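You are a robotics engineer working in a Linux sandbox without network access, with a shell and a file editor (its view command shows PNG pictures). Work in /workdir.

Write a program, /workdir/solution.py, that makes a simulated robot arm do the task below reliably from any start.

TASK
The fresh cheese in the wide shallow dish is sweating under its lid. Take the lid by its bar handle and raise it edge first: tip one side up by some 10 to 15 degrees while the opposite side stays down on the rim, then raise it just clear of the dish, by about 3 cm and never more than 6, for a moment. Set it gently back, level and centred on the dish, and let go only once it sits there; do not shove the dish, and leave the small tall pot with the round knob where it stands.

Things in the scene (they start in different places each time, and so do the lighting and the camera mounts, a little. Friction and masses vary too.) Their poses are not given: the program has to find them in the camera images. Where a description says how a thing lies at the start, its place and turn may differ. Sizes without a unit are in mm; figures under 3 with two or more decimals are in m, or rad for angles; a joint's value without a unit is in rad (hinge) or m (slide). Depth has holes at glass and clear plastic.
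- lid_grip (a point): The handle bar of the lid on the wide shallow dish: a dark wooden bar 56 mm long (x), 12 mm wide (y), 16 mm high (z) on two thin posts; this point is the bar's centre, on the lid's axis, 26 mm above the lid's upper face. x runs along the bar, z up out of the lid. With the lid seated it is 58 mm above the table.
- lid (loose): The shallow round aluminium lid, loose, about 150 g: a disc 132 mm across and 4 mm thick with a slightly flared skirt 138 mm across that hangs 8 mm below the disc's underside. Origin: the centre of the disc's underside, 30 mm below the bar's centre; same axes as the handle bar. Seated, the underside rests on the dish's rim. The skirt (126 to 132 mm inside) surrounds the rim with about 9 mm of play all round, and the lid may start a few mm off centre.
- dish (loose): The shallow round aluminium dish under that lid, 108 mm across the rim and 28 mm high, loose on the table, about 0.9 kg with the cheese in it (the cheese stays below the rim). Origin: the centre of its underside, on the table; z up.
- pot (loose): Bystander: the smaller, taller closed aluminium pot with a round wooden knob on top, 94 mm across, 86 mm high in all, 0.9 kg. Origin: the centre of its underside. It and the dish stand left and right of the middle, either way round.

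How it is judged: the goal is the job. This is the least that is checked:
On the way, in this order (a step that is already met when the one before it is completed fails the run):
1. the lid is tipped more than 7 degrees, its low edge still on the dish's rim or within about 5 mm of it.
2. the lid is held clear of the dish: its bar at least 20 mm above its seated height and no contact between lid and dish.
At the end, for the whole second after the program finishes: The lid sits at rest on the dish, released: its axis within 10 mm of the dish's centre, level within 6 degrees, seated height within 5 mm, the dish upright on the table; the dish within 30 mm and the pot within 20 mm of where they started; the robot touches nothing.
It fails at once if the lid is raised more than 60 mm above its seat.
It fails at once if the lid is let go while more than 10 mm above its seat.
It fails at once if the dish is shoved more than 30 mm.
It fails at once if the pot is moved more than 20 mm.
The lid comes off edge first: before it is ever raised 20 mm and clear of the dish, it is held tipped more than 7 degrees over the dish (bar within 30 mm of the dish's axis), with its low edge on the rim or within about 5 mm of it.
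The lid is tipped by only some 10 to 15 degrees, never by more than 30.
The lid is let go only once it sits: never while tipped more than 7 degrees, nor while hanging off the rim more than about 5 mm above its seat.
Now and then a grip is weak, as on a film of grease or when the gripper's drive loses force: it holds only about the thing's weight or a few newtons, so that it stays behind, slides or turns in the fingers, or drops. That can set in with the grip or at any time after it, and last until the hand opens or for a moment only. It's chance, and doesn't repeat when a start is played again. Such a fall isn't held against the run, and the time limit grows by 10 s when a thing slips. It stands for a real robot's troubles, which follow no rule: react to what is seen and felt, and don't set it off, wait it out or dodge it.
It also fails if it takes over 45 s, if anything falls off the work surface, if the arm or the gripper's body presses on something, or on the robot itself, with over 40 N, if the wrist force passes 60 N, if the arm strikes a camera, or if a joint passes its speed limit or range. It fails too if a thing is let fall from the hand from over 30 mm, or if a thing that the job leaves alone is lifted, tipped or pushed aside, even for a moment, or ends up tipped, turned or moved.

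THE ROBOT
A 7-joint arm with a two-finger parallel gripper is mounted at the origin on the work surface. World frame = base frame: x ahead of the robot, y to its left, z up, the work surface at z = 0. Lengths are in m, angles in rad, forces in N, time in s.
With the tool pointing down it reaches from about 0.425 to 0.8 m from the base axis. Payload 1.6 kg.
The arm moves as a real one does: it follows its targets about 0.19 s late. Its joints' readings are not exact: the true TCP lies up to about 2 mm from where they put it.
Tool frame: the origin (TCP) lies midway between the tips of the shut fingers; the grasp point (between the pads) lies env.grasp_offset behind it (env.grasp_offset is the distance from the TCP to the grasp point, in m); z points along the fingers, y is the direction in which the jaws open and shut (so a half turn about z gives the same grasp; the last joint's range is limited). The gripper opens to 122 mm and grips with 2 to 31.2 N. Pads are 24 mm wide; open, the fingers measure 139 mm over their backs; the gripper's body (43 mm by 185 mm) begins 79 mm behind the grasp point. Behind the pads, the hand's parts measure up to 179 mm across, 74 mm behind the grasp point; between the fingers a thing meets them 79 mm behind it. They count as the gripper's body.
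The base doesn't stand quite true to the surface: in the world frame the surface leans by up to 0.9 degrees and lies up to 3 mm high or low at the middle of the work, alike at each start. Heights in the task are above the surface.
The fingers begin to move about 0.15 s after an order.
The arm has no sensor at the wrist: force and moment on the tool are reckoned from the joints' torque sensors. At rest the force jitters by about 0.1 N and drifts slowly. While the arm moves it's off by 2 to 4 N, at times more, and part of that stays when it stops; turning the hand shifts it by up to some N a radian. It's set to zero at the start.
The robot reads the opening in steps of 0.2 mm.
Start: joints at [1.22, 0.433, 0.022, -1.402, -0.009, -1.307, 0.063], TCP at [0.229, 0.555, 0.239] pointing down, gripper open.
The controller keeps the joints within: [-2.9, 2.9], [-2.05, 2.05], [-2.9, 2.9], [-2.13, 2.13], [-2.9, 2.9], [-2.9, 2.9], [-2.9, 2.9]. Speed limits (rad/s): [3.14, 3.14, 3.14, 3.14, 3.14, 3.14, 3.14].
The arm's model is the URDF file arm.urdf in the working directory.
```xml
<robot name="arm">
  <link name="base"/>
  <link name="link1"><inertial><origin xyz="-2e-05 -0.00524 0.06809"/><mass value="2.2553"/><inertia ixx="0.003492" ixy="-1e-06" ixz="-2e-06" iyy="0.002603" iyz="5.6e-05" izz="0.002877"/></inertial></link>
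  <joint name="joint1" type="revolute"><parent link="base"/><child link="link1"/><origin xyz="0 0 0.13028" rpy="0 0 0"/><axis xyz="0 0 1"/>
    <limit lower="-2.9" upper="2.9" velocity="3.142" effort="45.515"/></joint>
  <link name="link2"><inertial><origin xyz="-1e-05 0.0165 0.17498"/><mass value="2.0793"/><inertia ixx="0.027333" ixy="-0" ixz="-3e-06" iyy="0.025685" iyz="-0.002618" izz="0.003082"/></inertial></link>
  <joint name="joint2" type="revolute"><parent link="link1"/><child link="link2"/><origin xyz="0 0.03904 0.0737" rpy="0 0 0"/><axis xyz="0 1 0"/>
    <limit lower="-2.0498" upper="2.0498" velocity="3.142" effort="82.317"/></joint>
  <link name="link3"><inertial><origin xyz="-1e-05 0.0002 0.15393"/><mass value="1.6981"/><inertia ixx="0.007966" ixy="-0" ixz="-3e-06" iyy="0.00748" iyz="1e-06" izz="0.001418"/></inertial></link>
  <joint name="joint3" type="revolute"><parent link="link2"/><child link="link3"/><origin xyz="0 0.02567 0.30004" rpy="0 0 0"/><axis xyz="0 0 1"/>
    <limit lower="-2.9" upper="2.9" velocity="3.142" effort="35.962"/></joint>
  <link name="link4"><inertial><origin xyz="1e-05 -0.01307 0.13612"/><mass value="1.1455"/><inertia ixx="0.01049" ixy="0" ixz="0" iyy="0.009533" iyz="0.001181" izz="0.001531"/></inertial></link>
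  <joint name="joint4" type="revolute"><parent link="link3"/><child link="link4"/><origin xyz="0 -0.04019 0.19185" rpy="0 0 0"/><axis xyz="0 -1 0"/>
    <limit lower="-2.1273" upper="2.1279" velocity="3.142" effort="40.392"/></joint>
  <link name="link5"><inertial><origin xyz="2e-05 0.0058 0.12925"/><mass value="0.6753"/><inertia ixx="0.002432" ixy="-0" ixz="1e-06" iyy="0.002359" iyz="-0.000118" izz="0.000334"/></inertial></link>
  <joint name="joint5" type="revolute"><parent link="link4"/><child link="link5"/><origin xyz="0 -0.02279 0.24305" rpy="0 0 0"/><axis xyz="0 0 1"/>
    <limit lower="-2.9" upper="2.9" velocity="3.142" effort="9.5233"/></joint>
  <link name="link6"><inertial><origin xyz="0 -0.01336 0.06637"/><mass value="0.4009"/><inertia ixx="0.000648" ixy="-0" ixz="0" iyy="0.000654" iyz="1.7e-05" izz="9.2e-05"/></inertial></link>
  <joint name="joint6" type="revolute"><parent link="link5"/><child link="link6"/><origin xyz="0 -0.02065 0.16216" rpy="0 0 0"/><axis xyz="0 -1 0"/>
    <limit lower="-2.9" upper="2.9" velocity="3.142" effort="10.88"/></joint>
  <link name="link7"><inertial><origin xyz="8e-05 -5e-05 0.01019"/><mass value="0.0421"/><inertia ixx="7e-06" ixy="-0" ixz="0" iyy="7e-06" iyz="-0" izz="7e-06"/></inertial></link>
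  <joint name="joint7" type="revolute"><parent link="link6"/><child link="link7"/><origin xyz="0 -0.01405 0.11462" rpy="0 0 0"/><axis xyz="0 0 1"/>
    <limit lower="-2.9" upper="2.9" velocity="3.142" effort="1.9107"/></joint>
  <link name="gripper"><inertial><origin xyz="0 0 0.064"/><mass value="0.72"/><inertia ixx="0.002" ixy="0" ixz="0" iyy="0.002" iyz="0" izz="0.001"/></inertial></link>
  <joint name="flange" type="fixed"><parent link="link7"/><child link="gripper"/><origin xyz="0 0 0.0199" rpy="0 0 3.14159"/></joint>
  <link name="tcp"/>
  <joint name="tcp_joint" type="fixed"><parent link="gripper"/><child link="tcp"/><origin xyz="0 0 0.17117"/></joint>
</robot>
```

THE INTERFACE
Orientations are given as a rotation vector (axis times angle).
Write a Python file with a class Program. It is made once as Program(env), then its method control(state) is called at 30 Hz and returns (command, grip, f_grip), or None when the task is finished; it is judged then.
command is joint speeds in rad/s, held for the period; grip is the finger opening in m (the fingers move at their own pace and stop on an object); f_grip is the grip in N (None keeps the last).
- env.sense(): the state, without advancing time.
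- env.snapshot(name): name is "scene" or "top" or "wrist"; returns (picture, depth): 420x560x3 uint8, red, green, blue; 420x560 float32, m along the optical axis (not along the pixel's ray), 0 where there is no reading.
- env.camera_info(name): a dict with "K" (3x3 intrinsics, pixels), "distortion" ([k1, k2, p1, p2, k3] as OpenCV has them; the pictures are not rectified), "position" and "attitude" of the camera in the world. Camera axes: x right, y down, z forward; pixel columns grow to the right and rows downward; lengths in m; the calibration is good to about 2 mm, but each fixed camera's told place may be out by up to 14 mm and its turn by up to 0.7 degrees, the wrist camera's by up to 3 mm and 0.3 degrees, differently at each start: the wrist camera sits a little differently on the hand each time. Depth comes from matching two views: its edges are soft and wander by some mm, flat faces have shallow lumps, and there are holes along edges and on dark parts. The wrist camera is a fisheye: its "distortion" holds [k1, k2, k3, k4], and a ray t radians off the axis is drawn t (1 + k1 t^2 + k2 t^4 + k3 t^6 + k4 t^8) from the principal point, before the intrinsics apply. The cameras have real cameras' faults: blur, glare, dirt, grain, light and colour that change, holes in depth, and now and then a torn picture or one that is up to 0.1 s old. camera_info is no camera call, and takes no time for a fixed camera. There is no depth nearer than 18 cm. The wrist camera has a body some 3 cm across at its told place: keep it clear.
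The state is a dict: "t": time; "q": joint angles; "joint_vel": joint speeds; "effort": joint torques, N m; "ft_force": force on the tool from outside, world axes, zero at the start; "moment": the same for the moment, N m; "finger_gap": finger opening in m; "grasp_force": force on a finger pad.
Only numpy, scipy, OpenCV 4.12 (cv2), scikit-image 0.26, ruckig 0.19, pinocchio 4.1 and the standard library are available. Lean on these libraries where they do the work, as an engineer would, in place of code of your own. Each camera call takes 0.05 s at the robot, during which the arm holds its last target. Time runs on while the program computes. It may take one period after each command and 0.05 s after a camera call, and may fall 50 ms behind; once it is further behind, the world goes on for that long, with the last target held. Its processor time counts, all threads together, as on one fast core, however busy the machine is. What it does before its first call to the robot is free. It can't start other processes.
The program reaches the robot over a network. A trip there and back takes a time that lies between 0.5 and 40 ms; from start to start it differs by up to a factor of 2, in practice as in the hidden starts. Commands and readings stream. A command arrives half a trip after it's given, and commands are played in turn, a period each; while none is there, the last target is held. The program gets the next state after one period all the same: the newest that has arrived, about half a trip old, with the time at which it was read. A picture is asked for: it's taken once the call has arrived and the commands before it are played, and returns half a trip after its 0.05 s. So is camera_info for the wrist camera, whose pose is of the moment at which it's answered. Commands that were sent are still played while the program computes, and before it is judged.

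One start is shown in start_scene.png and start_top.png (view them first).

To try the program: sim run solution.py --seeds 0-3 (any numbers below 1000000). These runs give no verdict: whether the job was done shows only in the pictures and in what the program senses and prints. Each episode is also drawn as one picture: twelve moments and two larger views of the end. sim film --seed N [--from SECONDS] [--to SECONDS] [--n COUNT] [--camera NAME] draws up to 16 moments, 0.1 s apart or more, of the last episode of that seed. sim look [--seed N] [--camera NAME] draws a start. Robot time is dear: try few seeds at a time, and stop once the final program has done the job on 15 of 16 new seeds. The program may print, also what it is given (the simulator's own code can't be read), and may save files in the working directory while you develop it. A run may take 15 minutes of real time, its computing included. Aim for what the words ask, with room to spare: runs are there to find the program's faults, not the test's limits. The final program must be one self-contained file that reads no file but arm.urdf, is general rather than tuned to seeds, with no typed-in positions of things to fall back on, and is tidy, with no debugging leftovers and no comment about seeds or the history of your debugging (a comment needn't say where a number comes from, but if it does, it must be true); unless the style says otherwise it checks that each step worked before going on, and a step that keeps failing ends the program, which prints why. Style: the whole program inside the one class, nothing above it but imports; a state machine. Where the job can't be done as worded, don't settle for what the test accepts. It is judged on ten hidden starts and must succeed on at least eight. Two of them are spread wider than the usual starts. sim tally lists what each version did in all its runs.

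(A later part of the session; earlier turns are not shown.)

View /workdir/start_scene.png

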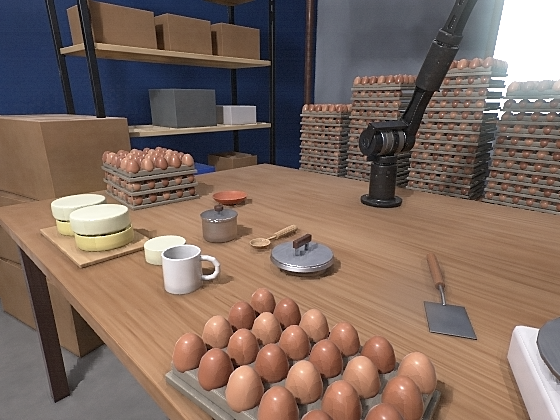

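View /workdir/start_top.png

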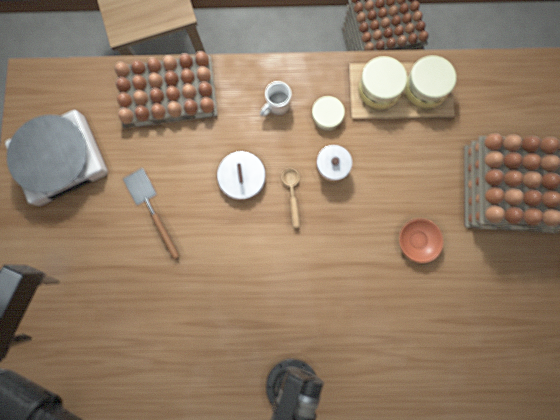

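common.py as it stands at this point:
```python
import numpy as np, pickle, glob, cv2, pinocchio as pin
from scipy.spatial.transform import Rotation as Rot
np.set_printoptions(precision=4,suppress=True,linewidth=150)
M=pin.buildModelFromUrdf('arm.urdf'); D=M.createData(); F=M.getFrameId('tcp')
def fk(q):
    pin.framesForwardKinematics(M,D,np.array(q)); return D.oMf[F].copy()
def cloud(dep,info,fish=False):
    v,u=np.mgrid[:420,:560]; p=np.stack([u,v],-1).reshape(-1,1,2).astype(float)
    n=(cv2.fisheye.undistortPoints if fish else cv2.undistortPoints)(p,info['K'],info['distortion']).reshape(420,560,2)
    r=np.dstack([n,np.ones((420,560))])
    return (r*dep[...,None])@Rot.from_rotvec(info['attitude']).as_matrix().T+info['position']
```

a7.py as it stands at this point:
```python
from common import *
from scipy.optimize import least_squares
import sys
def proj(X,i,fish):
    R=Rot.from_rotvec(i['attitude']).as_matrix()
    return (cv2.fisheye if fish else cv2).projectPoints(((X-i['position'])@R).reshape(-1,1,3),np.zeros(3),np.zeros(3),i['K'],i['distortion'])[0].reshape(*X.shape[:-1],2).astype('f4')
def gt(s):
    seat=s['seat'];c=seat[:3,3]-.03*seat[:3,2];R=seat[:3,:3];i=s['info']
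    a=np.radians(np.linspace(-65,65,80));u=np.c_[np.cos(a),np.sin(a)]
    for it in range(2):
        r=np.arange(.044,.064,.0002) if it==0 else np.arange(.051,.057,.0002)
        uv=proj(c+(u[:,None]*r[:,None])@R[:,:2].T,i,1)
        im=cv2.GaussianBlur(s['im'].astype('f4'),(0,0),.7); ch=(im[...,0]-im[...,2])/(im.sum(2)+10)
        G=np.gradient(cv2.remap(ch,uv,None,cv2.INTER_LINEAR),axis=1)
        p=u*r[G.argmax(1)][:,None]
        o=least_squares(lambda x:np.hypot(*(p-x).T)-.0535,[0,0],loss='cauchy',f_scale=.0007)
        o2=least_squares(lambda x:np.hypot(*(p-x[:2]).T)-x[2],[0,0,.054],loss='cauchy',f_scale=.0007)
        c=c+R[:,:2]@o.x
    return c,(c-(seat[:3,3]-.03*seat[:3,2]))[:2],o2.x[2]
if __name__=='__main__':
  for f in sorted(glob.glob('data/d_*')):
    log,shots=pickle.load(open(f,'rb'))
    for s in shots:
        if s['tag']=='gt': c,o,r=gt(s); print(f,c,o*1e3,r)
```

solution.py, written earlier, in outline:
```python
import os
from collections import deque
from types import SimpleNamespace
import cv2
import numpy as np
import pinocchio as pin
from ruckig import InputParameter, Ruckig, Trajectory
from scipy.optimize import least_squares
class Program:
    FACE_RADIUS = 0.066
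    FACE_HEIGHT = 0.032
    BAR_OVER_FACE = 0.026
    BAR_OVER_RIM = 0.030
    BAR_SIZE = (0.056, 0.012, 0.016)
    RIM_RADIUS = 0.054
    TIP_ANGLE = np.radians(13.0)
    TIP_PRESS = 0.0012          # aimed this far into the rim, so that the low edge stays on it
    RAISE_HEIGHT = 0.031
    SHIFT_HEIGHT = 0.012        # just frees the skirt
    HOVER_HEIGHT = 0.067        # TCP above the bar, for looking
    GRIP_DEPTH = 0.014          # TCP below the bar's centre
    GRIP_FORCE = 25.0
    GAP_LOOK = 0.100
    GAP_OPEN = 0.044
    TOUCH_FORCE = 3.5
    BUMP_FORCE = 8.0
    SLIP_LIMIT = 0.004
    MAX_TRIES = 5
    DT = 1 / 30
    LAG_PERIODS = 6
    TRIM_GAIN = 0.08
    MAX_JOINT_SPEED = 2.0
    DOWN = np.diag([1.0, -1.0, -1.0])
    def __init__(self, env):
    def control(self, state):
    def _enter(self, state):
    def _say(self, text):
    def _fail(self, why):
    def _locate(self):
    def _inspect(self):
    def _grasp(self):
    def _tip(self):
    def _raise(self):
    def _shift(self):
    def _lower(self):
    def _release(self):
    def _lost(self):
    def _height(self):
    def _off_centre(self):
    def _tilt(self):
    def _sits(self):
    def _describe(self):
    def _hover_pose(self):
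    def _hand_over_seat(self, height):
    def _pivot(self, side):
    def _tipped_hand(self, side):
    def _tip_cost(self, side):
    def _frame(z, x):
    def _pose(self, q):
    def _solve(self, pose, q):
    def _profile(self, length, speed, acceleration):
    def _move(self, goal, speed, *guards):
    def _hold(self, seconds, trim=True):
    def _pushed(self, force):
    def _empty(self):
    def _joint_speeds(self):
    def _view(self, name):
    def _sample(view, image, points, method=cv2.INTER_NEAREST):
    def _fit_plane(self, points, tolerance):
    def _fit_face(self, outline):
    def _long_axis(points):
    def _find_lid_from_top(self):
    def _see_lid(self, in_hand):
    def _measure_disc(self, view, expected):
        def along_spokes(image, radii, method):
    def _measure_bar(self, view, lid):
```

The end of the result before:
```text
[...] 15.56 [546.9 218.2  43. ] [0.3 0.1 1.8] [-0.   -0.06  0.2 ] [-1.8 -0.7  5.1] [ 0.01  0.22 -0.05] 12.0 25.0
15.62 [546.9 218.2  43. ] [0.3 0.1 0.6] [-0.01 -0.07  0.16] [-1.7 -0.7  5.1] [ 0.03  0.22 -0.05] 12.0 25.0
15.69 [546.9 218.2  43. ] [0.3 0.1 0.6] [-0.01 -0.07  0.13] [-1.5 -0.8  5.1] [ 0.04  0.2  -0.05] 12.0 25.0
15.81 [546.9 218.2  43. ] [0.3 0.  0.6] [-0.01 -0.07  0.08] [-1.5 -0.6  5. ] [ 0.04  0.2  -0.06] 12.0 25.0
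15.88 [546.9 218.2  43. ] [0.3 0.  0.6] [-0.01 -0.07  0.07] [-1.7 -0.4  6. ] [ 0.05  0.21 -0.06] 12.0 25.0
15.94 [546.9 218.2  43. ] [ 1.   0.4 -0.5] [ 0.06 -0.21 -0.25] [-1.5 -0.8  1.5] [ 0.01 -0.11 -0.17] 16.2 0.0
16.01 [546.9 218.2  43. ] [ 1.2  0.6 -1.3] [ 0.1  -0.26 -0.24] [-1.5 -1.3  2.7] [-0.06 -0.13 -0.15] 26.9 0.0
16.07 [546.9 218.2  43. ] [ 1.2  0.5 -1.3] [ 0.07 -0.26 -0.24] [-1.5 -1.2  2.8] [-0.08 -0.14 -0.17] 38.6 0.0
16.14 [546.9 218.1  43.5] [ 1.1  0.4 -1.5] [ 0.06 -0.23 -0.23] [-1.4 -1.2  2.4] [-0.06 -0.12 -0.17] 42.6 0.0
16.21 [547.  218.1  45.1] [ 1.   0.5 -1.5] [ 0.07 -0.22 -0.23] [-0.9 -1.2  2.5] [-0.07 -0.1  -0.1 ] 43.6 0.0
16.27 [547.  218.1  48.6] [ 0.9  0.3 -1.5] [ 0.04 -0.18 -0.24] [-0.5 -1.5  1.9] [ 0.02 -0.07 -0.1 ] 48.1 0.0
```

```bash
cd /workdir; cat > a10.py <<'E'
from common import *
T=[]
for f in ['data/d_0.330_0.007.pkl','data/d_0.364_0.023.pkl','data/d_0.365_0.006.pkl']:
    log,shots=pickle.load(open(f,'rb'));r=[]
    for tag in('INSPECT','GRASP','RAISE','LOWER'):
        s=[s for s in shots if s['tag']==tag and s['cam']=='wrist'][0]
        P=cloud(s['dep'],s['info'],True);seat=shots[-1]['seat'];h=(P-seat[:3,3])@seat[:3,2]+.026-(.031 if tag=='RAISE' else 0)
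        c=cv2.applyColorMap(np.clip((h+.004)/.008*255,0,255).astype('u1'),cv2.COLORMAP_TURBO); c[s['dep']==0]=0
        r.append(cv2.resize(c[160:360,210:420],None,fx=2,fy=2,interpolation=cv2.INTER_NEAREST))
    T.append(np.hstack(r))
cv2.imwrite('m.png',np.vstack(T))
E
python a10.py
```

View /workdir/m.png

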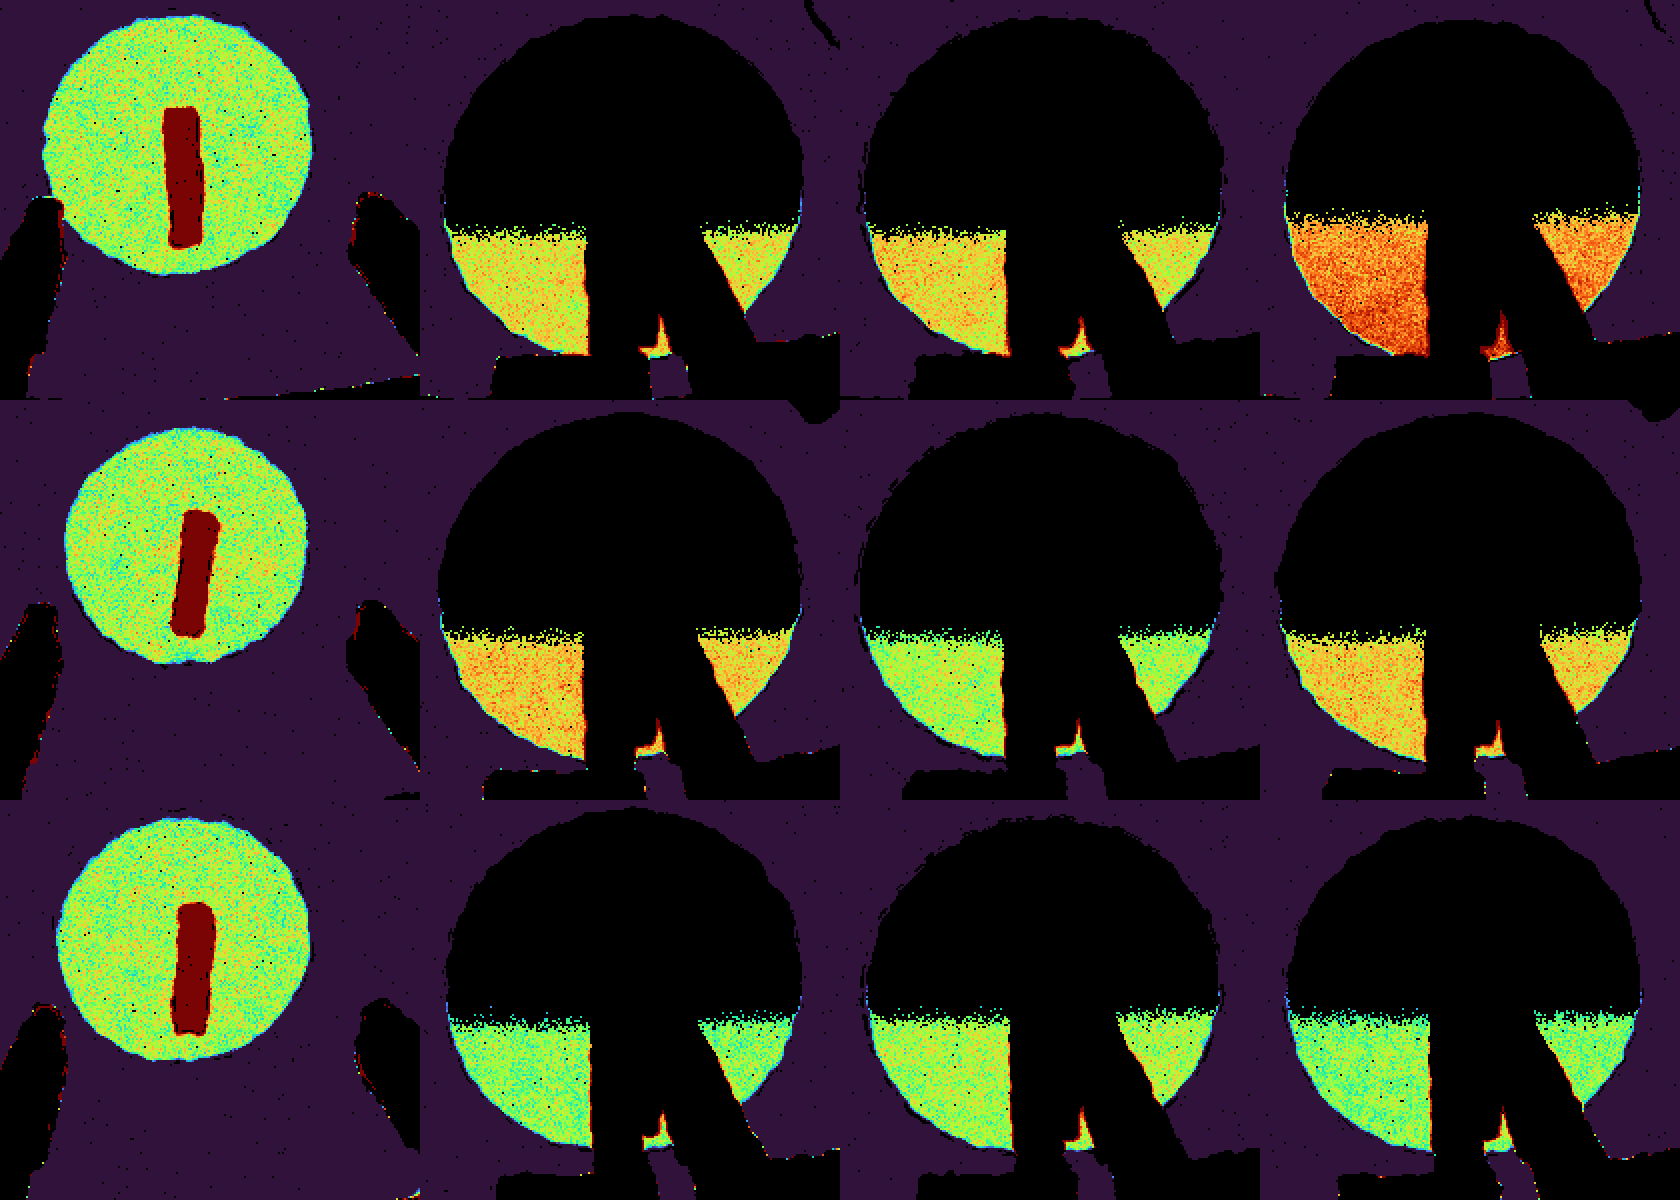

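```bash
cd /workdir; cat > solution.py <<'E'
from collections import Counter, deque
from types import SimpleNamespace

import cv2
import numpy as np
import pinocchio as pin
from ruckig import InputParameter, Ruckig, Trajectory
from scipy.optimize import least_squares


class Program:
    """Airs the cheese: tips the lid on the dish's rim, raises it and sets it back centred.

    LOCATE -> INSPECT -> GRASP -> TIP -> RAISE -> PEEK -> CENTRE -> LOWER -> RELEASE -> INSPECT

    Each state is a generator that yields once per control period and returns the next
    state. A grip that gives way leads through RECOVER to LOWER and RELEASE, and INSPECT then
    decides what is left to do. A lid that lies askew is put right by GRASP -> CENTRE -> LOWER.
    The lid's frame is that of its bar: x along the bar, z up out of the lid.
    """

    # The things
    FACE_RADIUS = 0.066
    SKIRT_RADIUS = 0.069
    RIM_RADIUS = 0.054
    BAR_WIDTH = 0.012
    BAR_HEIGHT = 0.016
    BAR_OVER_FACE = 0.026
    BAR_OVER_RIM = 0.030
    BAR_OVER_TABLE = 0.058

    # The job
    TIP_ANGLE = np.radians(13.0)
    TIP_PRESS = 0.001           # aimed this far into the rim, so that the low edge stays on it
    RAISE_HEIGHT = 0.031
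    FREE_HEIGHT = 0.014         # the skirt clears the rim
    PEEK_STEP = 0.026           # uncovers an arc of the rim for the wrist camera
    HOVER_HEIGHT = 0.067        # TCP above the bar, for looking
    GRIP_DEPTH = 0.013          # TCP below the bar's centre
    GRIP_FORCE = 25.0
    GAP_LOOK = 0.100
    GAP_OPEN = 0.044
    TOUCH_FORCE = 3.5
    BUMP_FORCE = 8.0
    SLIP_LIMIT = 0.003
    MAX_TRIES = 5
    LATE = 32.0                 # after this time a lid that sits fairly well is left alone

    # The arm
    DT = 1 / 30
    LAG_PERIODS = 6
    TRIM_GAIN = 0.08
    MAX_JOINT_SPEED = 2.0
    DOWN = np.diag([1.0, -1.0, -1.0])

    def __init__(self, env):
        self.env = env
        self.model = pin.buildModelFromUrdf("arm.urdf")
        self.data = self.model.createData()
        self.tcp = self.model.getFrameId("tcp")
        self.rng = np.random.default_rng(0)
        self.rays = {}

        self.now = env.sense()
        self.q_home = np.array(self.now["q"])
        self.q_ref = self.q_home.copy()
        self.q_sent = self.q_home.copy()
        self.q_trim = np.zeros(7)
        self.past_refs = deque([self.q_ref], maxlen=self.LAG_PERIODS + 1)
        self.forces = deque(maxlen=3)
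        self.gap = self.GAP_LOOK

        self.lid = None         # the lid's pose as last seen
        self.held = None        # the lid's pose in the hand
        self.seat = None        # the lid's pose when it sits centred on the dish
        self.clutter = None     # points of other things: x and y from the lid's start, height
        self.aired = False      # the lid has been seen tipped and then raised
        self.entries = Counter()
        self.states = {
            "LOCATE": self._locate, "INSPECT": self._inspect, "GRASP": self._grasp,
            "TIP": self._tip, "RAISE": self._raise, "PEEK": self._peek, "CENTRE": self._centre,
            "LOWER": self._lower, "RELEASE": self._release, "RECOVER": self._recover,
        }
        self._enter("LOCATE")

    # ---------------------------------------------------------------- state machine

    def control(self, state):
        self.now = state
        self.forces.append(state["ft_force"][2])
        while self.state in self.states:
            try:
                next(self.steps)
            except StopIteration as end:
                self._enter(end.value)
            else:
                return self._joint_speeds(), self.gap, self.GRIP_FORCE
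        return None

    def _enter(self, state):
        self.entries[state] += 1
        if state in ("LOCATE", "GRASP", "CENTRE") and self.entries[state] > self.MAX_TRIES:
            state = self._fail(f"{state} was tried {self.MAX_TRIES} times without success")
        self.state = state
        if state in self.states:
            self.steps = self.states[state]()

    def _say(self, text):
        print(f"{self.now['t']:5.1f} s {self.state}: {text}")

    def _fail(self, why):
        self._say(f"giving up, {why}")
        return "FAILED"

    def _locate(self):
        """Find the lid roughly from above and swing the hand over it."""
        self.lid = self._find_lid_from_top()
        if self.lid is None:
            self._say("no lid in the top picture")
            yield from self._hold(0.3)
            return "LOCATE"
        x, y, _ = self.lid.translation
        goal = self._solve(self._hover_pose(), np.r_[np.arctan2(y, x), self.q_home[1:]])
        if goal is None:
            return self._fail("the lid is out of reach")
        start = self.q_ref
        for share in self._profile(np.abs(goal - start).max(), 1.0, 1.6):
            self.q_ref = start + share * (goal - start)
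            yield
        return "INSPECT"

    def _inspect(self):
        """Measure the free lid from just above it and decide whether work is left."""
        self.gap = self.GAP_LOOK
        for _ in range(self.MAX_TRIES):
            yield from self._move(self._hover_pose(), 0.15)
            yield from self._settle(0.002)
            expected = self.lid
            if (yield from self._see_lid(in_hand=False)):
                step = expected.actInv(self.lid)
                if np.linalg.norm(step.translation) < 0.025 and step.rotation[0, 0] > 0.95:
                    break
        else:
            return self._fail("the wrist camera does not find the lid")
        if self.aired and self._sits() and self._off_centre() < (0.003 if self.now["t"] < self.LATE else 0.006):
            self._say("done, the lid is back on the dish")
            return "DONE"
        return "GRASP"

    def _grasp(self):
        """Go down round the bar, shut the fingers and note how the lid lies in them."""
        self.gap = self.GAP_OPEN
        if not (yield from self._move(self.lid * self._grip_offset(), 0.09, self._pushed(self.BUMP_FORCE))):
            self._say("the hand was stopped on the way down")
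            return "INSPECT"
        yield from self._hold(0.3)
        self.gap = 0.0
        yield from self._hold(0.65)
        if abs(self.now["finger_gap"] - self.BAR_WIDTH) > 0.003 or self._weak():
            self._say(f"no firm grip on the bar: {self._describe_grip()}")
            return "RELEASE"
        if not (yield from self._see_lid(in_hand=True)):
            return "RELEASE"
        if self.aired or not self._sits() or self._off_centre() > 0.007:
            return "CENTRE"
        return "TIP"

    def _tip(self):
        """Turn the lid about a tangent of the rim that runs along the bar.

        About this axis the pads hold the bar by its shape and not by friction alone.
        """
        grip = self.held
        side = min((1, -1), key=self._tip_cost)
        if not (yield from self._move(self._tipped_hand(side), 0.018, self._weak)):
            return "RECOVER"
        yield from self._hold(0.4)
        if not (yield from self._see_lid(in_hand=True)) or self._weak():
            return "RECOVER"
        edge = -self.lid.actInv(self._pivot(side))[2] - self.BAR_OVER_RIM
        self._say(f"low edge {edge * 1e3:.1f} mm over the rim")
        if not 9.5 < self._tilt() < 17 or edge > 0.003 or self._slipped(grip):
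            self._say("the lid did not follow the hand")
            return "LOWER"
        return "RAISE"

    def _raise(self):
        """Lift the tipped lid straight up, clear of the dish."""
        grip = self.held
        if not (yield from self._move(self._lifted_hand(self.RAISE_HEIGHT), 0.035, self._weak)):
            return "RECOVER"
        yield from self._hold(0.35)
        if not (yield from self._see_lid(in_hand=True)) or self._weak():
            return "RECOVER"
        self.aired = self._height() > 0.025
        if not self.aired or self._slipped(grip):
            self._say("the lid did not follow the hand")
            return "LOWER"
        return "PEEK"

    def _peek(self):
        """Level the lid a little to one side and find the dish's centre from its uncovered rim."""
        step = -self.PEEK_STEP * self.seat.rotation[:, 0]
        pose = self._hand_over_seat(self.RAISE_HEIGHT)
        pose.translation += step
        if self._crowded(step, self.SKIRT_RADIUS + 0.015, 0.025) or self._solve(pose, self.q_ref) is None:
            self._say("no room to look at the rim, so the lid goes back where it started")
            return "CENTRE"
        if not (yield from self._move(pose, 0.04, self._weak)):
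            return "RECOVER"
        yield from self._hold(0.4)
        for _ in range(3):
            rim = self.seat * self._upward(-self.BAR_OVER_RIM)
            centre = self._find_circle(self._view("wrist"), rim, self.RIM_RADIUS, np.radians(50))
            if centre is not None and np.linalg.norm(centre - rim.translation) < 0.012:
                self._say(f"the dish's centre is {np.linalg.norm(centre - rim.translation) * 1e3:.1f} mm "
                          "from where the lid started")
                self.seat.translation += centre - rim.translation
                break
        else:
            self._say("the rim is not seen, so the lid goes back where it started")
        if not (yield from self._see_lid(in_hand=True)) or self._weak():
            return "RECOVER"
        return "CENTRE"

    def _centre(self):
        """Bring the lid level over the middle of the dish, its skirt clear of the rim."""
        if self._height() < self.FREE_HEIGHT:
            yield from self._move(self._lifted_hand(self.FREE_HEIGHT), 0.035, self._empty)
        height = np.clip(self._height(), self.FREE_HEIGHT, 0.8 * self.RAISE_HEIGHT)
        yield from self._move(self._hand_over_seat(height), 0.045, self._empty, self._pushed(self.BUMP_FORCE))
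        return "LOWER"

    def _lower(self):
        """Bring the lid down, level and centred, until the rim is felt and it is seen to sit."""
        for attempt in range(self.MAX_TRIES):
            touched = False
            if (yield from self._move(self._hand_over_seat(0.005), 0.028, self._empty, self._pushed(self.BUMP_FORCE))):
                yield from self._settle(0.001)
                touched = not (yield from self._move(
                    self._hand_over_seat(-0.0025), 0.006, self._empty, self._pushed(self.TOUCH_FORCE)))
            yield from self._hold(0.3)
            if self._empty():
                return "RECOVER"
            if (yield from self._see_lid(in_hand=True)):
                if self._sits(1.0 if attempt == 0 else 2.5):
                    return "RELEASE"
                if self._off_centre() > 0.005:
                    return "CENTRE"
            elif touched and attempt > 0:
                self._say("the rim is felt at the seat's height")
                return "RELEASE"
        return self._fail("the lid will not sit, so it is not let go")

    def _release(self):
        """Open the fingers, and expect the lid to lie flat below where it was last seen."""
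        self.gap = self.GAP_OPEN
        self.lid = pin.SE3(self.seat.rotation, np.r_[self.lid.translation[:2], self.seat.translation[2]])
        deadline = self.now["t"] + 3.0
        while self.now["finger_gap"] < self.GAP_OPEN - 0.008:
            if self.now["t"] > deadline:
                return self._fail("the fingers do not open")
            yield
        return "INSPECT"

    def _recover(self):
        """The grip is in doubt: set the lid down if it is still in the hand."""
        yield from self._hold(0.2)
        if not self._empty():
            self._say(f"setting the lid down: {self._describe_grip()}")
            yield from self._see_lid(in_hand=True)
        if self._empty():
            self._say("the bar has slipped out of the fingers")
            return "RELEASE"
        return "CENTRE" if self._off_centre() > 0.009 else "LOWER"

    # ---------------------------------------------------------------- the lid and its seat

    def _height(self):
        return self.seat.actInv(self.lid.translation)[2]

    def _off_centre(self):
        underside = self.lid * self._upward(-self.BAR_OVER_RIM)
        return np.linalg.norm(self.seat.actInv(underside.translation)[:2])

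    def _tilt(self):
        """The lid's tilt in degrees."""
        return np.degrees(np.arccos(min(self.seat.rotation[:, 2] @ self.lid.rotation[:, 2], 1.0)))

    def _sits(self, max_tilt=2.5):
        return abs(self._height()) < 0.0025 and self._tilt() < max_tilt

    def _slipped(self, grip):
        return np.linalg.norm(self.held.translation - grip.translation) > self.SLIP_LIMIT

    def _empty(self):
        return self.now["finger_gap"] < 0.6 * self.BAR_WIDTH

    def _weak(self):
        return self._empty() or self.now["grasp_force"] < 0.7 * self.GRIP_FORCE

    def _describe_grip(self):
        return f"opening {self.now['finger_gap'] * 1e3:.1f} mm, grip {self.now['grasp_force']:.0f} N"

    def _crowded(self, offset, radius, height):
        """Whether something taller than this stands within the radius of a place near the lid."""
        near = np.linalg.norm(self.clutter[:, :2] - offset[:2], axis=1) < radius
        return np.count_nonzero(near & (self.clutter[:, 2] > height)) > 3

    def _grip_offset(self):
        """The hand's pose in the lid's frame for a grasp; it is its own inverse."""
        return pin.SE3(self.DOWN, np.array([0, 0, -self.GRIP_DEPTH]))

    def _hover_pose(self):
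        rotation = self._frame(np.array([0, 0, 1.0]), self.lid.rotation[:, 0]) @ self.DOWN
        return pin.SE3(rotation, self.lid.translation + [0, 0, self.HOVER_HEIGHT])

    def _hand_over_seat(self, height):
        """The hand's pose that holds the lid level and centred, this high above its seat."""
        return self.seat * self._upward(height) * self.held.inverse()

    def _lifted_hand(self, height):
        """The hand's pose that takes the lid straight up to this height above its seat."""
        return self._upward(height - self._height()) * self._pose(self.q_ref)

    def _pivot(self, side):
        return self.seat.act(np.array([0, -side * self.RIM_RADIUS, -self.BAR_OVER_RIM]))

    def _tipped_hand(self, side):
        """The hand's pose with the lid's +y (side 1) or -y (side -1) edge raised."""
        hand = self._pose(self.now["q"])
        # The bar lies midway between the pads: what is seen of an offset is the camera's error.
        pivot = self._pivot(side) - self.held.translation[1] * hand.rotation[:, 1]
        turn = pin.exp3(side * self.TIP_ANGLE * self.seat.rotation[:, 0])
        return self._upward(-self.TIP_PRESS) * pin.SE3(turn, pivot - turn @ pivot) * hand

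    def _tip_cost(self, side):
        """Lean the hand away from tall things, and else so that the elbow stays in mid range."""
        q = self._solve(self._tipped_hand(side), self.q_ref)
        if q is None:
            return np.inf
        return abs(q[3] - self.q_home[3]) + self._crowded(self._pivot(side) - self.seat.translation, 0.1, 0.1)

    @staticmethod
    def _upward(height):
        return pin.SE3(np.eye(3), np.array([0, 0, height]))

    @staticmethod
    def _frame(z, x):
        """The rotation with this z axis whose x axis is nearest to x."""
        y = np.cross(z, x)
        y /= np.linalg.norm(y)
        return np.column_stack([np.cross(y, z), y, z])

    # ---------------------------------------------------------------- motion

    def _pose(self, q):
        pin.framesForwardKinematics(self.model, self.data, np.asarray(q))
        return self.data.oMf[self.tcp].copy()

    def _solve(self, pose, q):
        """Joint angles near q that put the TCP at the pose, or None."""
        limit = self.model.upperPositionLimit - 0.03
        for _ in range(60):
            at = self._pose(q)
            error = np.r_[pose.translation - at.translation, pin.log3(pose.rotation @ at.rotation.T)]
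            if np.abs(error).max() < 1e-5:
                return q
            jac = pin.computeFrameJacobian(self.model, self.data, q, self.tcp, pin.LOCAL_WORLD_ALIGNED)
            step = jac.T @ np.linalg.solve(jac @ jac.T + 1e-5 * np.eye(6), error)
            q = np.clip(q + step * min(1.0, 0.3 / np.abs(step).max()), -limit, limit)
        return q if np.abs(error).max() < 0.002 else None

    def _profile(self, length, speed, acceleration):
        """The share of a jerk-limited move that is done after each period."""
        if length < 1e-4:
            return []
        move, trajectory = InputParameter(1), Trajectory(1)
        move.current_position, move.target_position = [0.0], [1.0]
        move.max_velocity = [speed / length]
        move.max_acceleration = [acceleration / length]
        move.max_jerk = [6 * acceleration / length]
        Ruckig(1).calculate(move, trajectory)
        times = np.arange(self.DT, trajectory.duration, self.DT)
        return [trajectory.at_time(t)[0][0] for t in times] + [1.0]

    def _move(self, goal, speed, *guards):
        """Move the TCP along a screw to the goal. False if a guard or the arm's reach stops it."""
        start = self._pose(self.q_ref)
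        twist = pin.log6(start.actInv(goal))
        length = max(np.linalg.norm(twist.linear), 0.13 * np.linalg.norm(twist.angular))
        for share in self._profile(length, speed, 3 * speed):
            q = self._solve(start * pin.exp6(twist * share), self.q_ref)
            if q is None or any(guard() for guard in guards):
                if goal.translation[2] < start.translation[2]:
                    self.q_ref = self.past_refs[0]      # take back what the arm has yet to follow
                return False
            self.q_ref = q
            yield
        return True

    def _hold(self, seconds):
        for _ in range(round(seconds / self.DT)):
            yield

    def _settle(self, tolerance):
        """In free air: trim the joints' targets until the TCP is where it is meant to be."""
        goal = self._pose(self.q_ref).translation
        for period in range(round(1.0 / self.DT)):
            if period > self.LAG_PERIODS:
                if np.linalg.norm(self._pose(self.now["q"]).translation - goal) < tolerance:
                    break
                self.q_trim += self.TRIM_GAIN * (self.q_ref - self.now["q"])
            yield
        yield from self._hold(0.1)

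    def _pushed(self, force):
        """A guard that fires when the upward force on the tool has grown by this much."""
        rest = np.mean(self.forces)
        return lambda: np.mean(self.forces) > rest + force

    def _joint_speeds(self):
        self.past_refs.append(self.q_ref)
        speeds = (self.q_ref + self.q_trim - self.q_sent) / self.DT
        speeds = np.clip(speeds, -self.MAX_JOINT_SPEED, self.MAX_JOINT_SPEED)
        self.q_sent += speeds * self.DT
        return speeds

    # ---------------------------------------------------------------- vision

    def _view(self, name):
        """A picture with its camera and the world point of every pixel (NaN without depth)."""
        picture, depth = self.env.snapshot(name)
        info = self.env.camera_info(name)
        self.now = self.env.sense()
        lens = cv2.fisheye if name == "wrist" else cv2
        intrinsics = np.asarray(info["K"], float), np.asarray(info["distortion"], float)
        if name not in self.rays:
            pixels = np.indices(depth.shape)[::-1].reshape(2, -1).T[:, None].astype(float, order="C")
            flat = lens.undistortPoints(pixels, *intrinsics).reshape(*depth.shape, 2)
            self.rays[name] = np.dstack([flat, np.ones(depth.shape)]).astype(np.float32)
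        camera = pin.SE3(pin.exp3(np.asarray(info["attitude"])), np.asarray(info["position"]))
        local = self.rays[name] * np.where(depth > 0, depth, np.nan)[..., None]
        points = cv2.transform(local, camera.homogeneous[:3])
        return SimpleNamespace(picture=picture, points=points, camera=camera, lens=lens, intrinsics=intrinsics)

    @staticmethod
    def _sample(view, image, plane, places, method=cv2.INTER_NEAREST):
        """An image's values at a two-dimensional array of (x, y) places in a pose's plane."""
        plane = view.camera.actInv(plane)
        local = plane.translation + places.reshape(-1, 1, 2) @ plane.rotation[:, :2].T
        pixels, _ = view.lens.projectPoints(local, np.zeros(3), np.zeros(3), *view.intrinsics)
        pixels = pixels.reshape(places.shape).astype(np.float32)
        return cv2.remap(image, pixels, None, method, borderMode=cv2.BORDER_REPLICATE)

    def _heights_seen(self, view, plane, places):
        """How far above the plane the thing lies that is seen at each place (NaN without depth)."""
        return (self._sample(view, view.points, plane, places) - plane.translation) @ plane.rotation[:, 2]

    def _fit_plane(self, points, tolerance):
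        """(point, upward normal) of the roughly level plane that most points lie on, or None."""
        if len(points) < 150:
            return None
        points = points[::1 + len(points) // 2000].astype(float)
        a, b, c = points[self.rng.integers(len(points), size=(3, 80))]
        normals = np.cross(b - a, c - a)
        normals /= np.linalg.norm(normals, axis=1, keepdims=True) + 1e-12
        on = np.abs(points @ normals.T - (a * normals).sum(axis=1)) < tolerance
        on[:, np.abs(normals[:, 2]) < 0.8] = False
        on = on[:, on.sum(axis=0).argmax()]
        for _ in range(3):
            if on.mean() < 0.3:
                return None
            middle = points[on].mean(axis=0)
            normal = np.linalg.eigh(np.cov(points[on].T))[1][:, 0]
            on = np.abs((points - middle) @ normal) < tolerance
        return middle, normal * np.sign(normal[2])

    @staticmethod
    def _fit_circle(outline, radius):
        """The centre of the circle of this radius that most of the points lie on, or None."""
        if len(outline) < 35:
            return None
        centre = np.zeros(2)
        for loss in ("soft_l1", "cauchy"):
            fit = least_squares(lambda c: np.linalg.norm(outline - c, axis=1) - radius,
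                                centre, loss=loss, f_scale=0.001)
            centre = fit.x
        return centre if np.mean(np.abs(fit.fun) < 0.003) > 0.55 else None

    @staticmethod
    def _long_axis(points):
        """A set of plane points' main direction, and its length and width if it were a rectangle."""
        spread, axes = np.linalg.eigh(np.cov(points.T))
        return axes[:, 1], *np.sqrt(12 * np.abs(spread[::-1]))

    def _over_table(self, table, place):
        """Where the bar of a lid that sits at this place lies."""
        point, normal = table
        return place + ((point - place) @ normal + self.BAR_OVER_TABLE) * normal

    def _find_lid_from_top(self):
        """The lid's rough pose, from the best match of a disc of its size and height; or None."""
        corner, cell, shape = np.array([0.2, -0.6]), 0.004, (190, 300)     # the table within reach
        points = self._view("top").points.reshape(-1, 3)
        index = (points[:, :2] - corner) / cell
        inside = (index > 0).all(axis=1) & (index < shape).all(axis=1) & (points[:, 2] > -0.06)
        points, index = points[inside], index[inside].astype(int)
        table = self._fit_plane(points[points[:, 2] < 0.04], 0.005)
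        if table is None:
            return None
        heights = (points - table[0]) @ table[1]
        face_height = self.BAR_OVER_TABLE - self.BAR_OVER_FACE

        seen, level = np.zeros((2, *shape), np.float32)
        np.add.at(seen, tuple(index.T), 1)
        np.add.at(level, tuple(index.T), np.abs(heights - face_height) < 0.011)
        radius = np.hypot(*np.mgrid[-22:23, -22:23]) * cell
        disc, ring = (
            cv2.filter2D(level, -1, mask.astype(np.float32))
            / np.maximum(cv2.filter2D(seen, -1, mask.astype(np.float32)), mask.sum())
            for mask in (radius < self.FACE_RADIUS, (radius > 0.072) & (radius < 0.086)))
        score = disc - ring
        if score.max() < 0.55:
            return None
        centre = corner + (np.array(np.unravel_index(score.argmax(), shape)) + 0.5) * cell

        offsets = points[:, :2] - centre
        distance = np.linalg.norm(offsets, axis=1)
        self.clutter = np.c_[offsets, heights][(distance > self.SKIRT_RADIUS + 0.008) & (distance < 0.25)]
        bar = offsets[(distance < 0.04) & (heights > face_height + 0.013)]
        along = self._long_axis(bar)[0] if len(bar) > 10 else centre
        along = along * np.copysign(1.0, along @ centre)
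        position = self._over_table(table, np.r_[centre, self.BAR_OVER_TABLE])
        return pin.SE3(self._frame(table[1], np.r_[along, 0]), position)

    def _see_lid(self, in_hand):
        """Update the lid, its seat and its pose in the hand from the wrist camera. True if seen."""
        for _ in range(3):
            view = self._view("wrist")
            hand = self._pose(self.now["q"])
            lid, table = self._measure_disc(view, hand * self._grip_offset() if in_hand else self.lid)
            if lid is not None and not in_hand:
                lid = self._measure_bar(view, lid)
            if lid is not None:
                break
            yield from self._hold(0.1)
        else:
            self._say("the lid is not seen")
            return False

        self.lid = lid
        if self.seat is None:
            self.seat = pin.SE3(self._frame(table[1], lid.rotation[:, 0]), lid.translation)
        self.seat.translation = self._over_table(table, self.seat.translation)
        if in_hand:
            # The pads square the bar, so that it can only turn about the jaws' axis.
            up = hand.rotation.T @ lid.rotation[:, 2] * [1, 0, 1]
            rotation = self._frame(up / np.linalg.norm(up), np.array([1.0, 0, 0]))
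            self.held = pin.SE3(rotation, hand.actInv(lid.translation))
        else:
            self.seat.rotation = self._frame(self.seat.rotation[:, 2], lid.rotation[:, 0])
        self._say(f"lid {self._height() * 1e3:.1f} mm up, tilted {self._tilt():.1f} deg, "
                  f"{self._off_centre() * 1e3:.1f} mm off centre")
        return True

    def _measure_disc(self, view, expected):
        """The lid's pose (but for its turn about its own axis) and the table's plane, or Nones."""
        points = view.points.reshape(-1, 3)
        centre = (expected * self._upward(-self.BAR_OVER_FACE)).translation
        distance = np.linalg.norm(points[:, :2] - centre[:2], axis=1)
        table = self._fit_plane(points[(distance > 0.085) & (distance < 0.2)], 0.002)
        if table is None:
            return None, None
        near = points[distance < self.FACE_RADIUS]
        face = self._fit_plane(near[(near - table[0]) @ table[1] > 0.015], 0.0015)
        if face is None:
            return None, None
        point, normal = face
        plane = pin.SE3(self._frame(normal, expected.rotation[:, 0]), centre + (point - centre) @ normal * normal)
        centre = self._find_circle(view, plane, self.FACE_RADIUS, np.pi)
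        if centre is None:
            return None, None
        return pin.SE3(plane.rotation, centre + self.BAR_OVER_FACE * normal), table

    def _find_circle(self, view, plane, radius, half_arc):
        """The centre of a round metal edge in a pose's plane, from an arc about its x axis; or None."""
        angles = np.linspace(-half_arc, half_arc, 90)
        spokes = np.c_[np.cos(angles), np.sin(angles)]

        # Roughly: where each spoke passes from the thing to something that lies well below it.
        radii = np.arange(0.025, 0.11, 0.001)
        below = self._heights_seen(view, plane, spokes[:, None] * radii[:, None]) < -0.012
        runs = np.lib.stride_tricks.sliding_window_view(below, 6, axis=1)
        falls = (runs == [False, False, False, True, True, True]).all(axis=2)
        radii = radii[2:-3] + 0.0005
        edges = radii[np.where(falls, np.abs(radii - radius), np.inf).argmin(axis=1)]
        rough = self._fit_circle((spokes * edges[:, None])[falls.any(axis=1)], radius)
        if rough is None:
            return None

        # Finely: where grey metal turns to the table's brown, if that gives the same circle.
        picture = cv2.GaussianBlur(view.picture.astype(np.float32), (0, 0), 0.8)
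        brown = (picture[..., 0] - picture[..., 2]) / (picture.sum(axis=2) + 10)
        radii = radius + np.arange(-0.005, 0.005, 0.0003)
        values = self._sample(view, brown, plane, rough + spokes[:, None] * radii[:, None], cv2.INTER_LINEAR)
        fine = self._fit_circle(spokes * radii[np.gradient(values, axis=1).argmax(axis=1), None], radius)
        if fine is not None and np.linalg.norm(fine) < 0.003:
            rough = rough + fine
        return plane.act(np.r_[rough, 0])

    def _measure_bar(self, view, lid):
        """The lid's pose turned so that x runs along the bar, or None if no bar is seen."""
        grid = np.dstack(np.mgrid[-0.04:0.04:0.001, -0.04:0.04:0.001])
        # The dark bar may have no depth, so all counts that is not known to be the lid's face.
        face = self._heights_seen(view, lid * self._upward(self.BAR_HEIGHT / 2), grid) < -0.017
        raised = ~face & (np.linalg.norm(grid, axis=2) < 0.036)
        count, labels, stats, _ = cv2.connectedComponentsWithStats(raised.astype(np.uint8), connectivity=4)
        if count < 2 or stats[1:, cv2.CC_STAT_AREA].max() < 300:
            return None
        along, length, width = self._long_axis(grid[labels == 1 + stats[1:, cv2.CC_STAT_AREA].argmax()])
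        if length < 0.045 or width > 0.026:
            return None
        along = lid.rotation[:, :2] @ along * np.copysign(1.0, along[0])
        return pin.SE3(self._frame(lid.rotation[:, 2], along), lid.translation)
E
cat > replay.py <<'E'
from a7 import *
from solution import Program
class E:
    def sense(e): return e.s['st']
    def snapshot(e,n): return e.s['im'],e.s['dep']
    def camera_info(e,n): return e.s['info']
for f in sorted(glob.glob('data/d_*')):
    log,shots=pickle.load(open(f,'rb')); e=E(); e.s=shots[0]; p=Program(e); print(f)
    p.lid=p._find_lid_from_top()
    for s in shots[1:]:
        if s['cam']!='wrist': continue
        e.s=s;p.state=s['tag']
        if s['tag']=='gt':
            rim=p.seat*p._upward(-.03); c=p._find_circle(p._view('wrist'),rim,.054,np.radians(50)); print('   rim',None if c is None else (c-gt(s)[0])*1e3)
        for _ in p._see_lid(s['tag']!='INSPECT'): pass
    print('  crowded',p._crowded(-.026*p.seat.rotation[:,0],.084,.025))
# reach
for r in (.38,.39,.40,.41,.42,.78,.8,.82,.84):
    print(r,[None if (q:=p._solve(pin.SE3(p.DOWN,np.array([r,0,z])),np.r_[0,p.q_home[1:]])) is None else q.round(2) for z in (.043,.125)])
E
python replay.py
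```

```text
data/d_0.322_0.007.pkl
  3.0 s INSPECT: lid 0.4 mm up, tilted 0.0 deg, 0.0 mm off centre
  5.7 s GRASP: lid 0.3 mm up, tilted 0.2 deg, 1.1 mm off centre
  8.0 s TIP: lid 10.8 mm up, tilted 12.6 deg, 2.7 mm off centre
 10.0 s RAISE: lid 31.7 mm up, tilted 0.3 deg, 0.4 mm off centre
   rim [-0.2243  0.5462 -0.298 ]
 11.7 s gt: lid 31.7 mm up, tilted 0.1 deg, 40.2 mm off centre
 16.3 s LOWER: lid 0.3 mm up, tilted 0.2 deg, 0.3 mm off centre
 18.4 s INSPECT: lid 0.4 mm up, tilted 0.0 deg, 0.4 mm off centre
  crowded False
data/d_0.330_0.007.pkl
  2.8 s INSPECT: lid 0.8 mm up, tilted 0.0 deg, 0.0 mm off centre
  5.4 s GRASP: lid 0.7 mm up, tilted 0.2 deg, 1.2 mm off centre
  7.8 s TIP: lid 11.3 mm up, tilted 12.5 deg, 1.6 mm off centre
  9.8 s RAISE: lid 32.1 mm up, tilted 0.2 deg, 0.5 mm off centre
   rim [-0.1429  0.5629 -0.1753]
 11.4 s gt: lid 30.3 mm up, tilted 1.8 deg, 40.3 mm off centre
 15.5 s LOWER: lid 1.5 mm up, tilted 1.4 deg, 0.8 mm off centre
 17.6 s INSPECT: lid 0.8 mm up, tilted 0.1 deg, 0.6 mm off centre
  crowded False
data/d_0.342_0.030.pkl
  3.0 s INSPECT: lid 0.6 mm up, tilted 0.1 deg, 0.1 mm off centre
  5.7 s GRASP: lid 0.5 mm up, tilted 0.2 deg, 0.9 mm off centre
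  8.1 s TIP: lid 11.2 mm up, tilted 12.6 deg, 1.0 mm off centre
 10.1 s RAISE: lid 30.9 mm up, tilted 0.1 deg, 0.1 mm off centre
   rim [0.1686 0.5591 0.0332]
 11.8 s gt: lid 30.9 mm up, tilted 0.0 deg, 40.8 mm off centre
 16.2 s LOWER: lid 0.4 mm up, tilted 0.3 deg, 0.4 mm off centre
 18.3 s INSPECT: lid 0.6 mm up, tilted 0.1 deg, 0.5 mm off centre
  crowded False
data/d_0.346_0.034.pkl
  2.5 s INSPECT: lid 0.7 mm up, tilted 0.1 deg, 0.1 mm off centre
  5.3 s GRASP: lid 0.5 mm up, tilted 0.4 deg, 1.5 mm off centre
  7.7 s TIP: lid 11.0 mm up, tilted 12.4 deg, 1.2 mm off centre
  9.6 s RAISE: lid 31.2 mm up, tilted 0.6 deg, 0.9 mm off centre
   rim [-0.3963 -0.322  -0.2291]
 11.3 s gt: lid 31.1 mm up, tilted 0.5 deg, 40.1 mm off centre
 15.7 s LOWER: lid 0.5 mm up, tilted 0.3 deg, 0.3 mm off centre
 17.8 s INSPECT: lid 0.7 mm up, tilted 0.0 deg, 0.5 mm off centre
  crowded False
data/d_0.347_0.022.pkl
  3.1 s INSPECT: lid 0.5 mm up, tilted 0.1 deg, 0.1 mm off centre
  5.8 s GRASP: lid 0.4 mm up, tilted 0.2 deg, 2.2 mm off centre
  8.2 s TIP: lid 9.6 mm up, tilted 12.8 deg, 6.8 mm off centre
 10.2 s RAISE: lid 31.3 mm up, tilted 0.1 deg, 0.3 mm off centre
   rim [-0.3831 -0.149  -0.322 ]
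 11.8 s gt: lid 31.0 mm up, tilted 0.1 deg, 40.2 mm off centre
 16.5 s LOWER: lid 0.3 mm up, tilted 0.2 deg, 0.3 mm off centre
 18.6 s INSPECT: lid 0.4 mm up, tilted 0.1 deg, 0.7 mm off centre
  crowded False
data/d_0.358_0.018.pkl
  3.4 s INSPECT: lid 0.7 mm up, tilted 0.1 deg, 0.0 mm off centre
  6.2 s GRASP: lid 0.5 mm up, tilted 0.2 deg, 0.8 mm off centre
  8.6 s TIP: lid 10.7 mm up, tilted 12.8 deg, 2.6 mm off centre
 10.5 s RAISE: lid 31.6 mm up, tilted 0.1 deg, 2.8 mm off centre
   rim [-0.313  -0.3498 -0.2959]
 12.2 s gt: lid 31.4 mm up, tilted 0.3 deg, 37.8 mm off centre
 16.7 s LOWER: lid 0.5 mm up, tilted 0.1 deg, 2.1 mm off centre
 18.8 s INSPECT: lid 0.6 mm up, tilted 0.1 deg, 2.3 mm off centre
  crowded False
data/d_0.364_0.023.pkl
  2.7 s INSPECT: lid 0.9 mm up, tilted 0.1 deg, 0.1 mm off centre
  5.5 s GRASP: lid 0.7 mm up, tilted 0.2 deg, 1.0 mm off centre
  7.9 s TIP: lid 11.3 mm up, tilted 12.5 deg, 3.0 mm off centre
  9.8 s RAISE: lid 30.9 mm up, tilted 0.1 deg, 0.6 mm off centre
   rim [-0.2418  0.5289  0.1068]
 11.5 s gt: lid 30.9 mm up, tilted 0.1 deg, 39.9 mm off centre
 15.9 s LOWER: lid 0.6 mm up, tilted 0.3 deg, 0.4 mm off centre
 17.9 s INSPECT: lid 0.8 mm up, tilted 0.1 deg, 0.1 mm off centre
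  crowded False
data/d_0.365_0.006.pkl
  3.0 s INSPECT: lid 0.4 mm up, tilted 0.1 deg, 0.0 mm off centre
  5.6 s GRASP: lid 0.3 mm up, tilted 0.2 deg, 1.8 mm off centre
  8.0 s TIP: lid 9.8 mm up, tilted 13.1 deg, 3.0 mm off centre
 10.8 s INSPECT: lid 0.4 mm up, tilted 0.1 deg, 2.6 mm off centre
 13.5 s GRASP: lid 0.3 mm up, tilted 0.0 deg, 4.3 mm off centre
 15.9 s TIP: lid 9.3 mm up, tilted 13.0 deg, 5.0 mm off centre
 17.9 s RAISE: lid 31.5 mm up, tilted 0.1 deg, 0.2 mm off centre
   rim [ 0.1595 -0.4851 -0.4085]
 19.5 s gt: lid 31.5 mm up, tilted 0.4 deg, 35.6 mm off centre
 24.2 s LOWER: lid 0.3 mm up, tilted 0.2 deg, 0.4 mm off centre
 26.2 s INSPECT: lid 0.4 mm up, tilted 0.1 deg, 0.4 mm off centre
  crowded False
0.38 [None, None]
0.39 [None, array([ 0.13,  0.16, -0.05, -2.1 ,  0.01, -0.88,  0.07])]
0.4 [None, array([ 0.11,  0.18, -0.04, -2.08,  0.01, -0.88,  0.07])]
0.41 [None, array([ 0.11,  0.2 , -0.03, -2.06,  0.01, -0.89,  0.07])]
0.42 [None, array([ 0.11,  0.22, -0.03, -2.03,  0.01, -0.89,  0.07])]
0.78 [array([-0.  ,  0.93,  0.1 , -1.  , -0.09, -1.21,  0.09]), array([-0.01,  0.87,  0.12, -0.91, -0.09, -1.36,  0.09])]
0.8 [array([-0.01,  0.98,  0.12, -0.91, -0.1 , -1.26,  0.09]), array([-0.01,  0.93,  0.13, -0.8 , -0.11, -1.42,  0.09])]
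0.82 [array([-0.01,  1.03,  0.13, -0.8 , -0.12, -1.32,  0.09]), array([-0.01,  0.99,  0.15, -0.68, -0.12, -1.48,  0.09])]
0.84 [array([-0.01,  1.09,  0.15, -0.67, -0.14, -1.38,  0.09]), array([-0.  ,  1.06,  0.17, -0.54, -0.15, -1.56,  0.08])]
```

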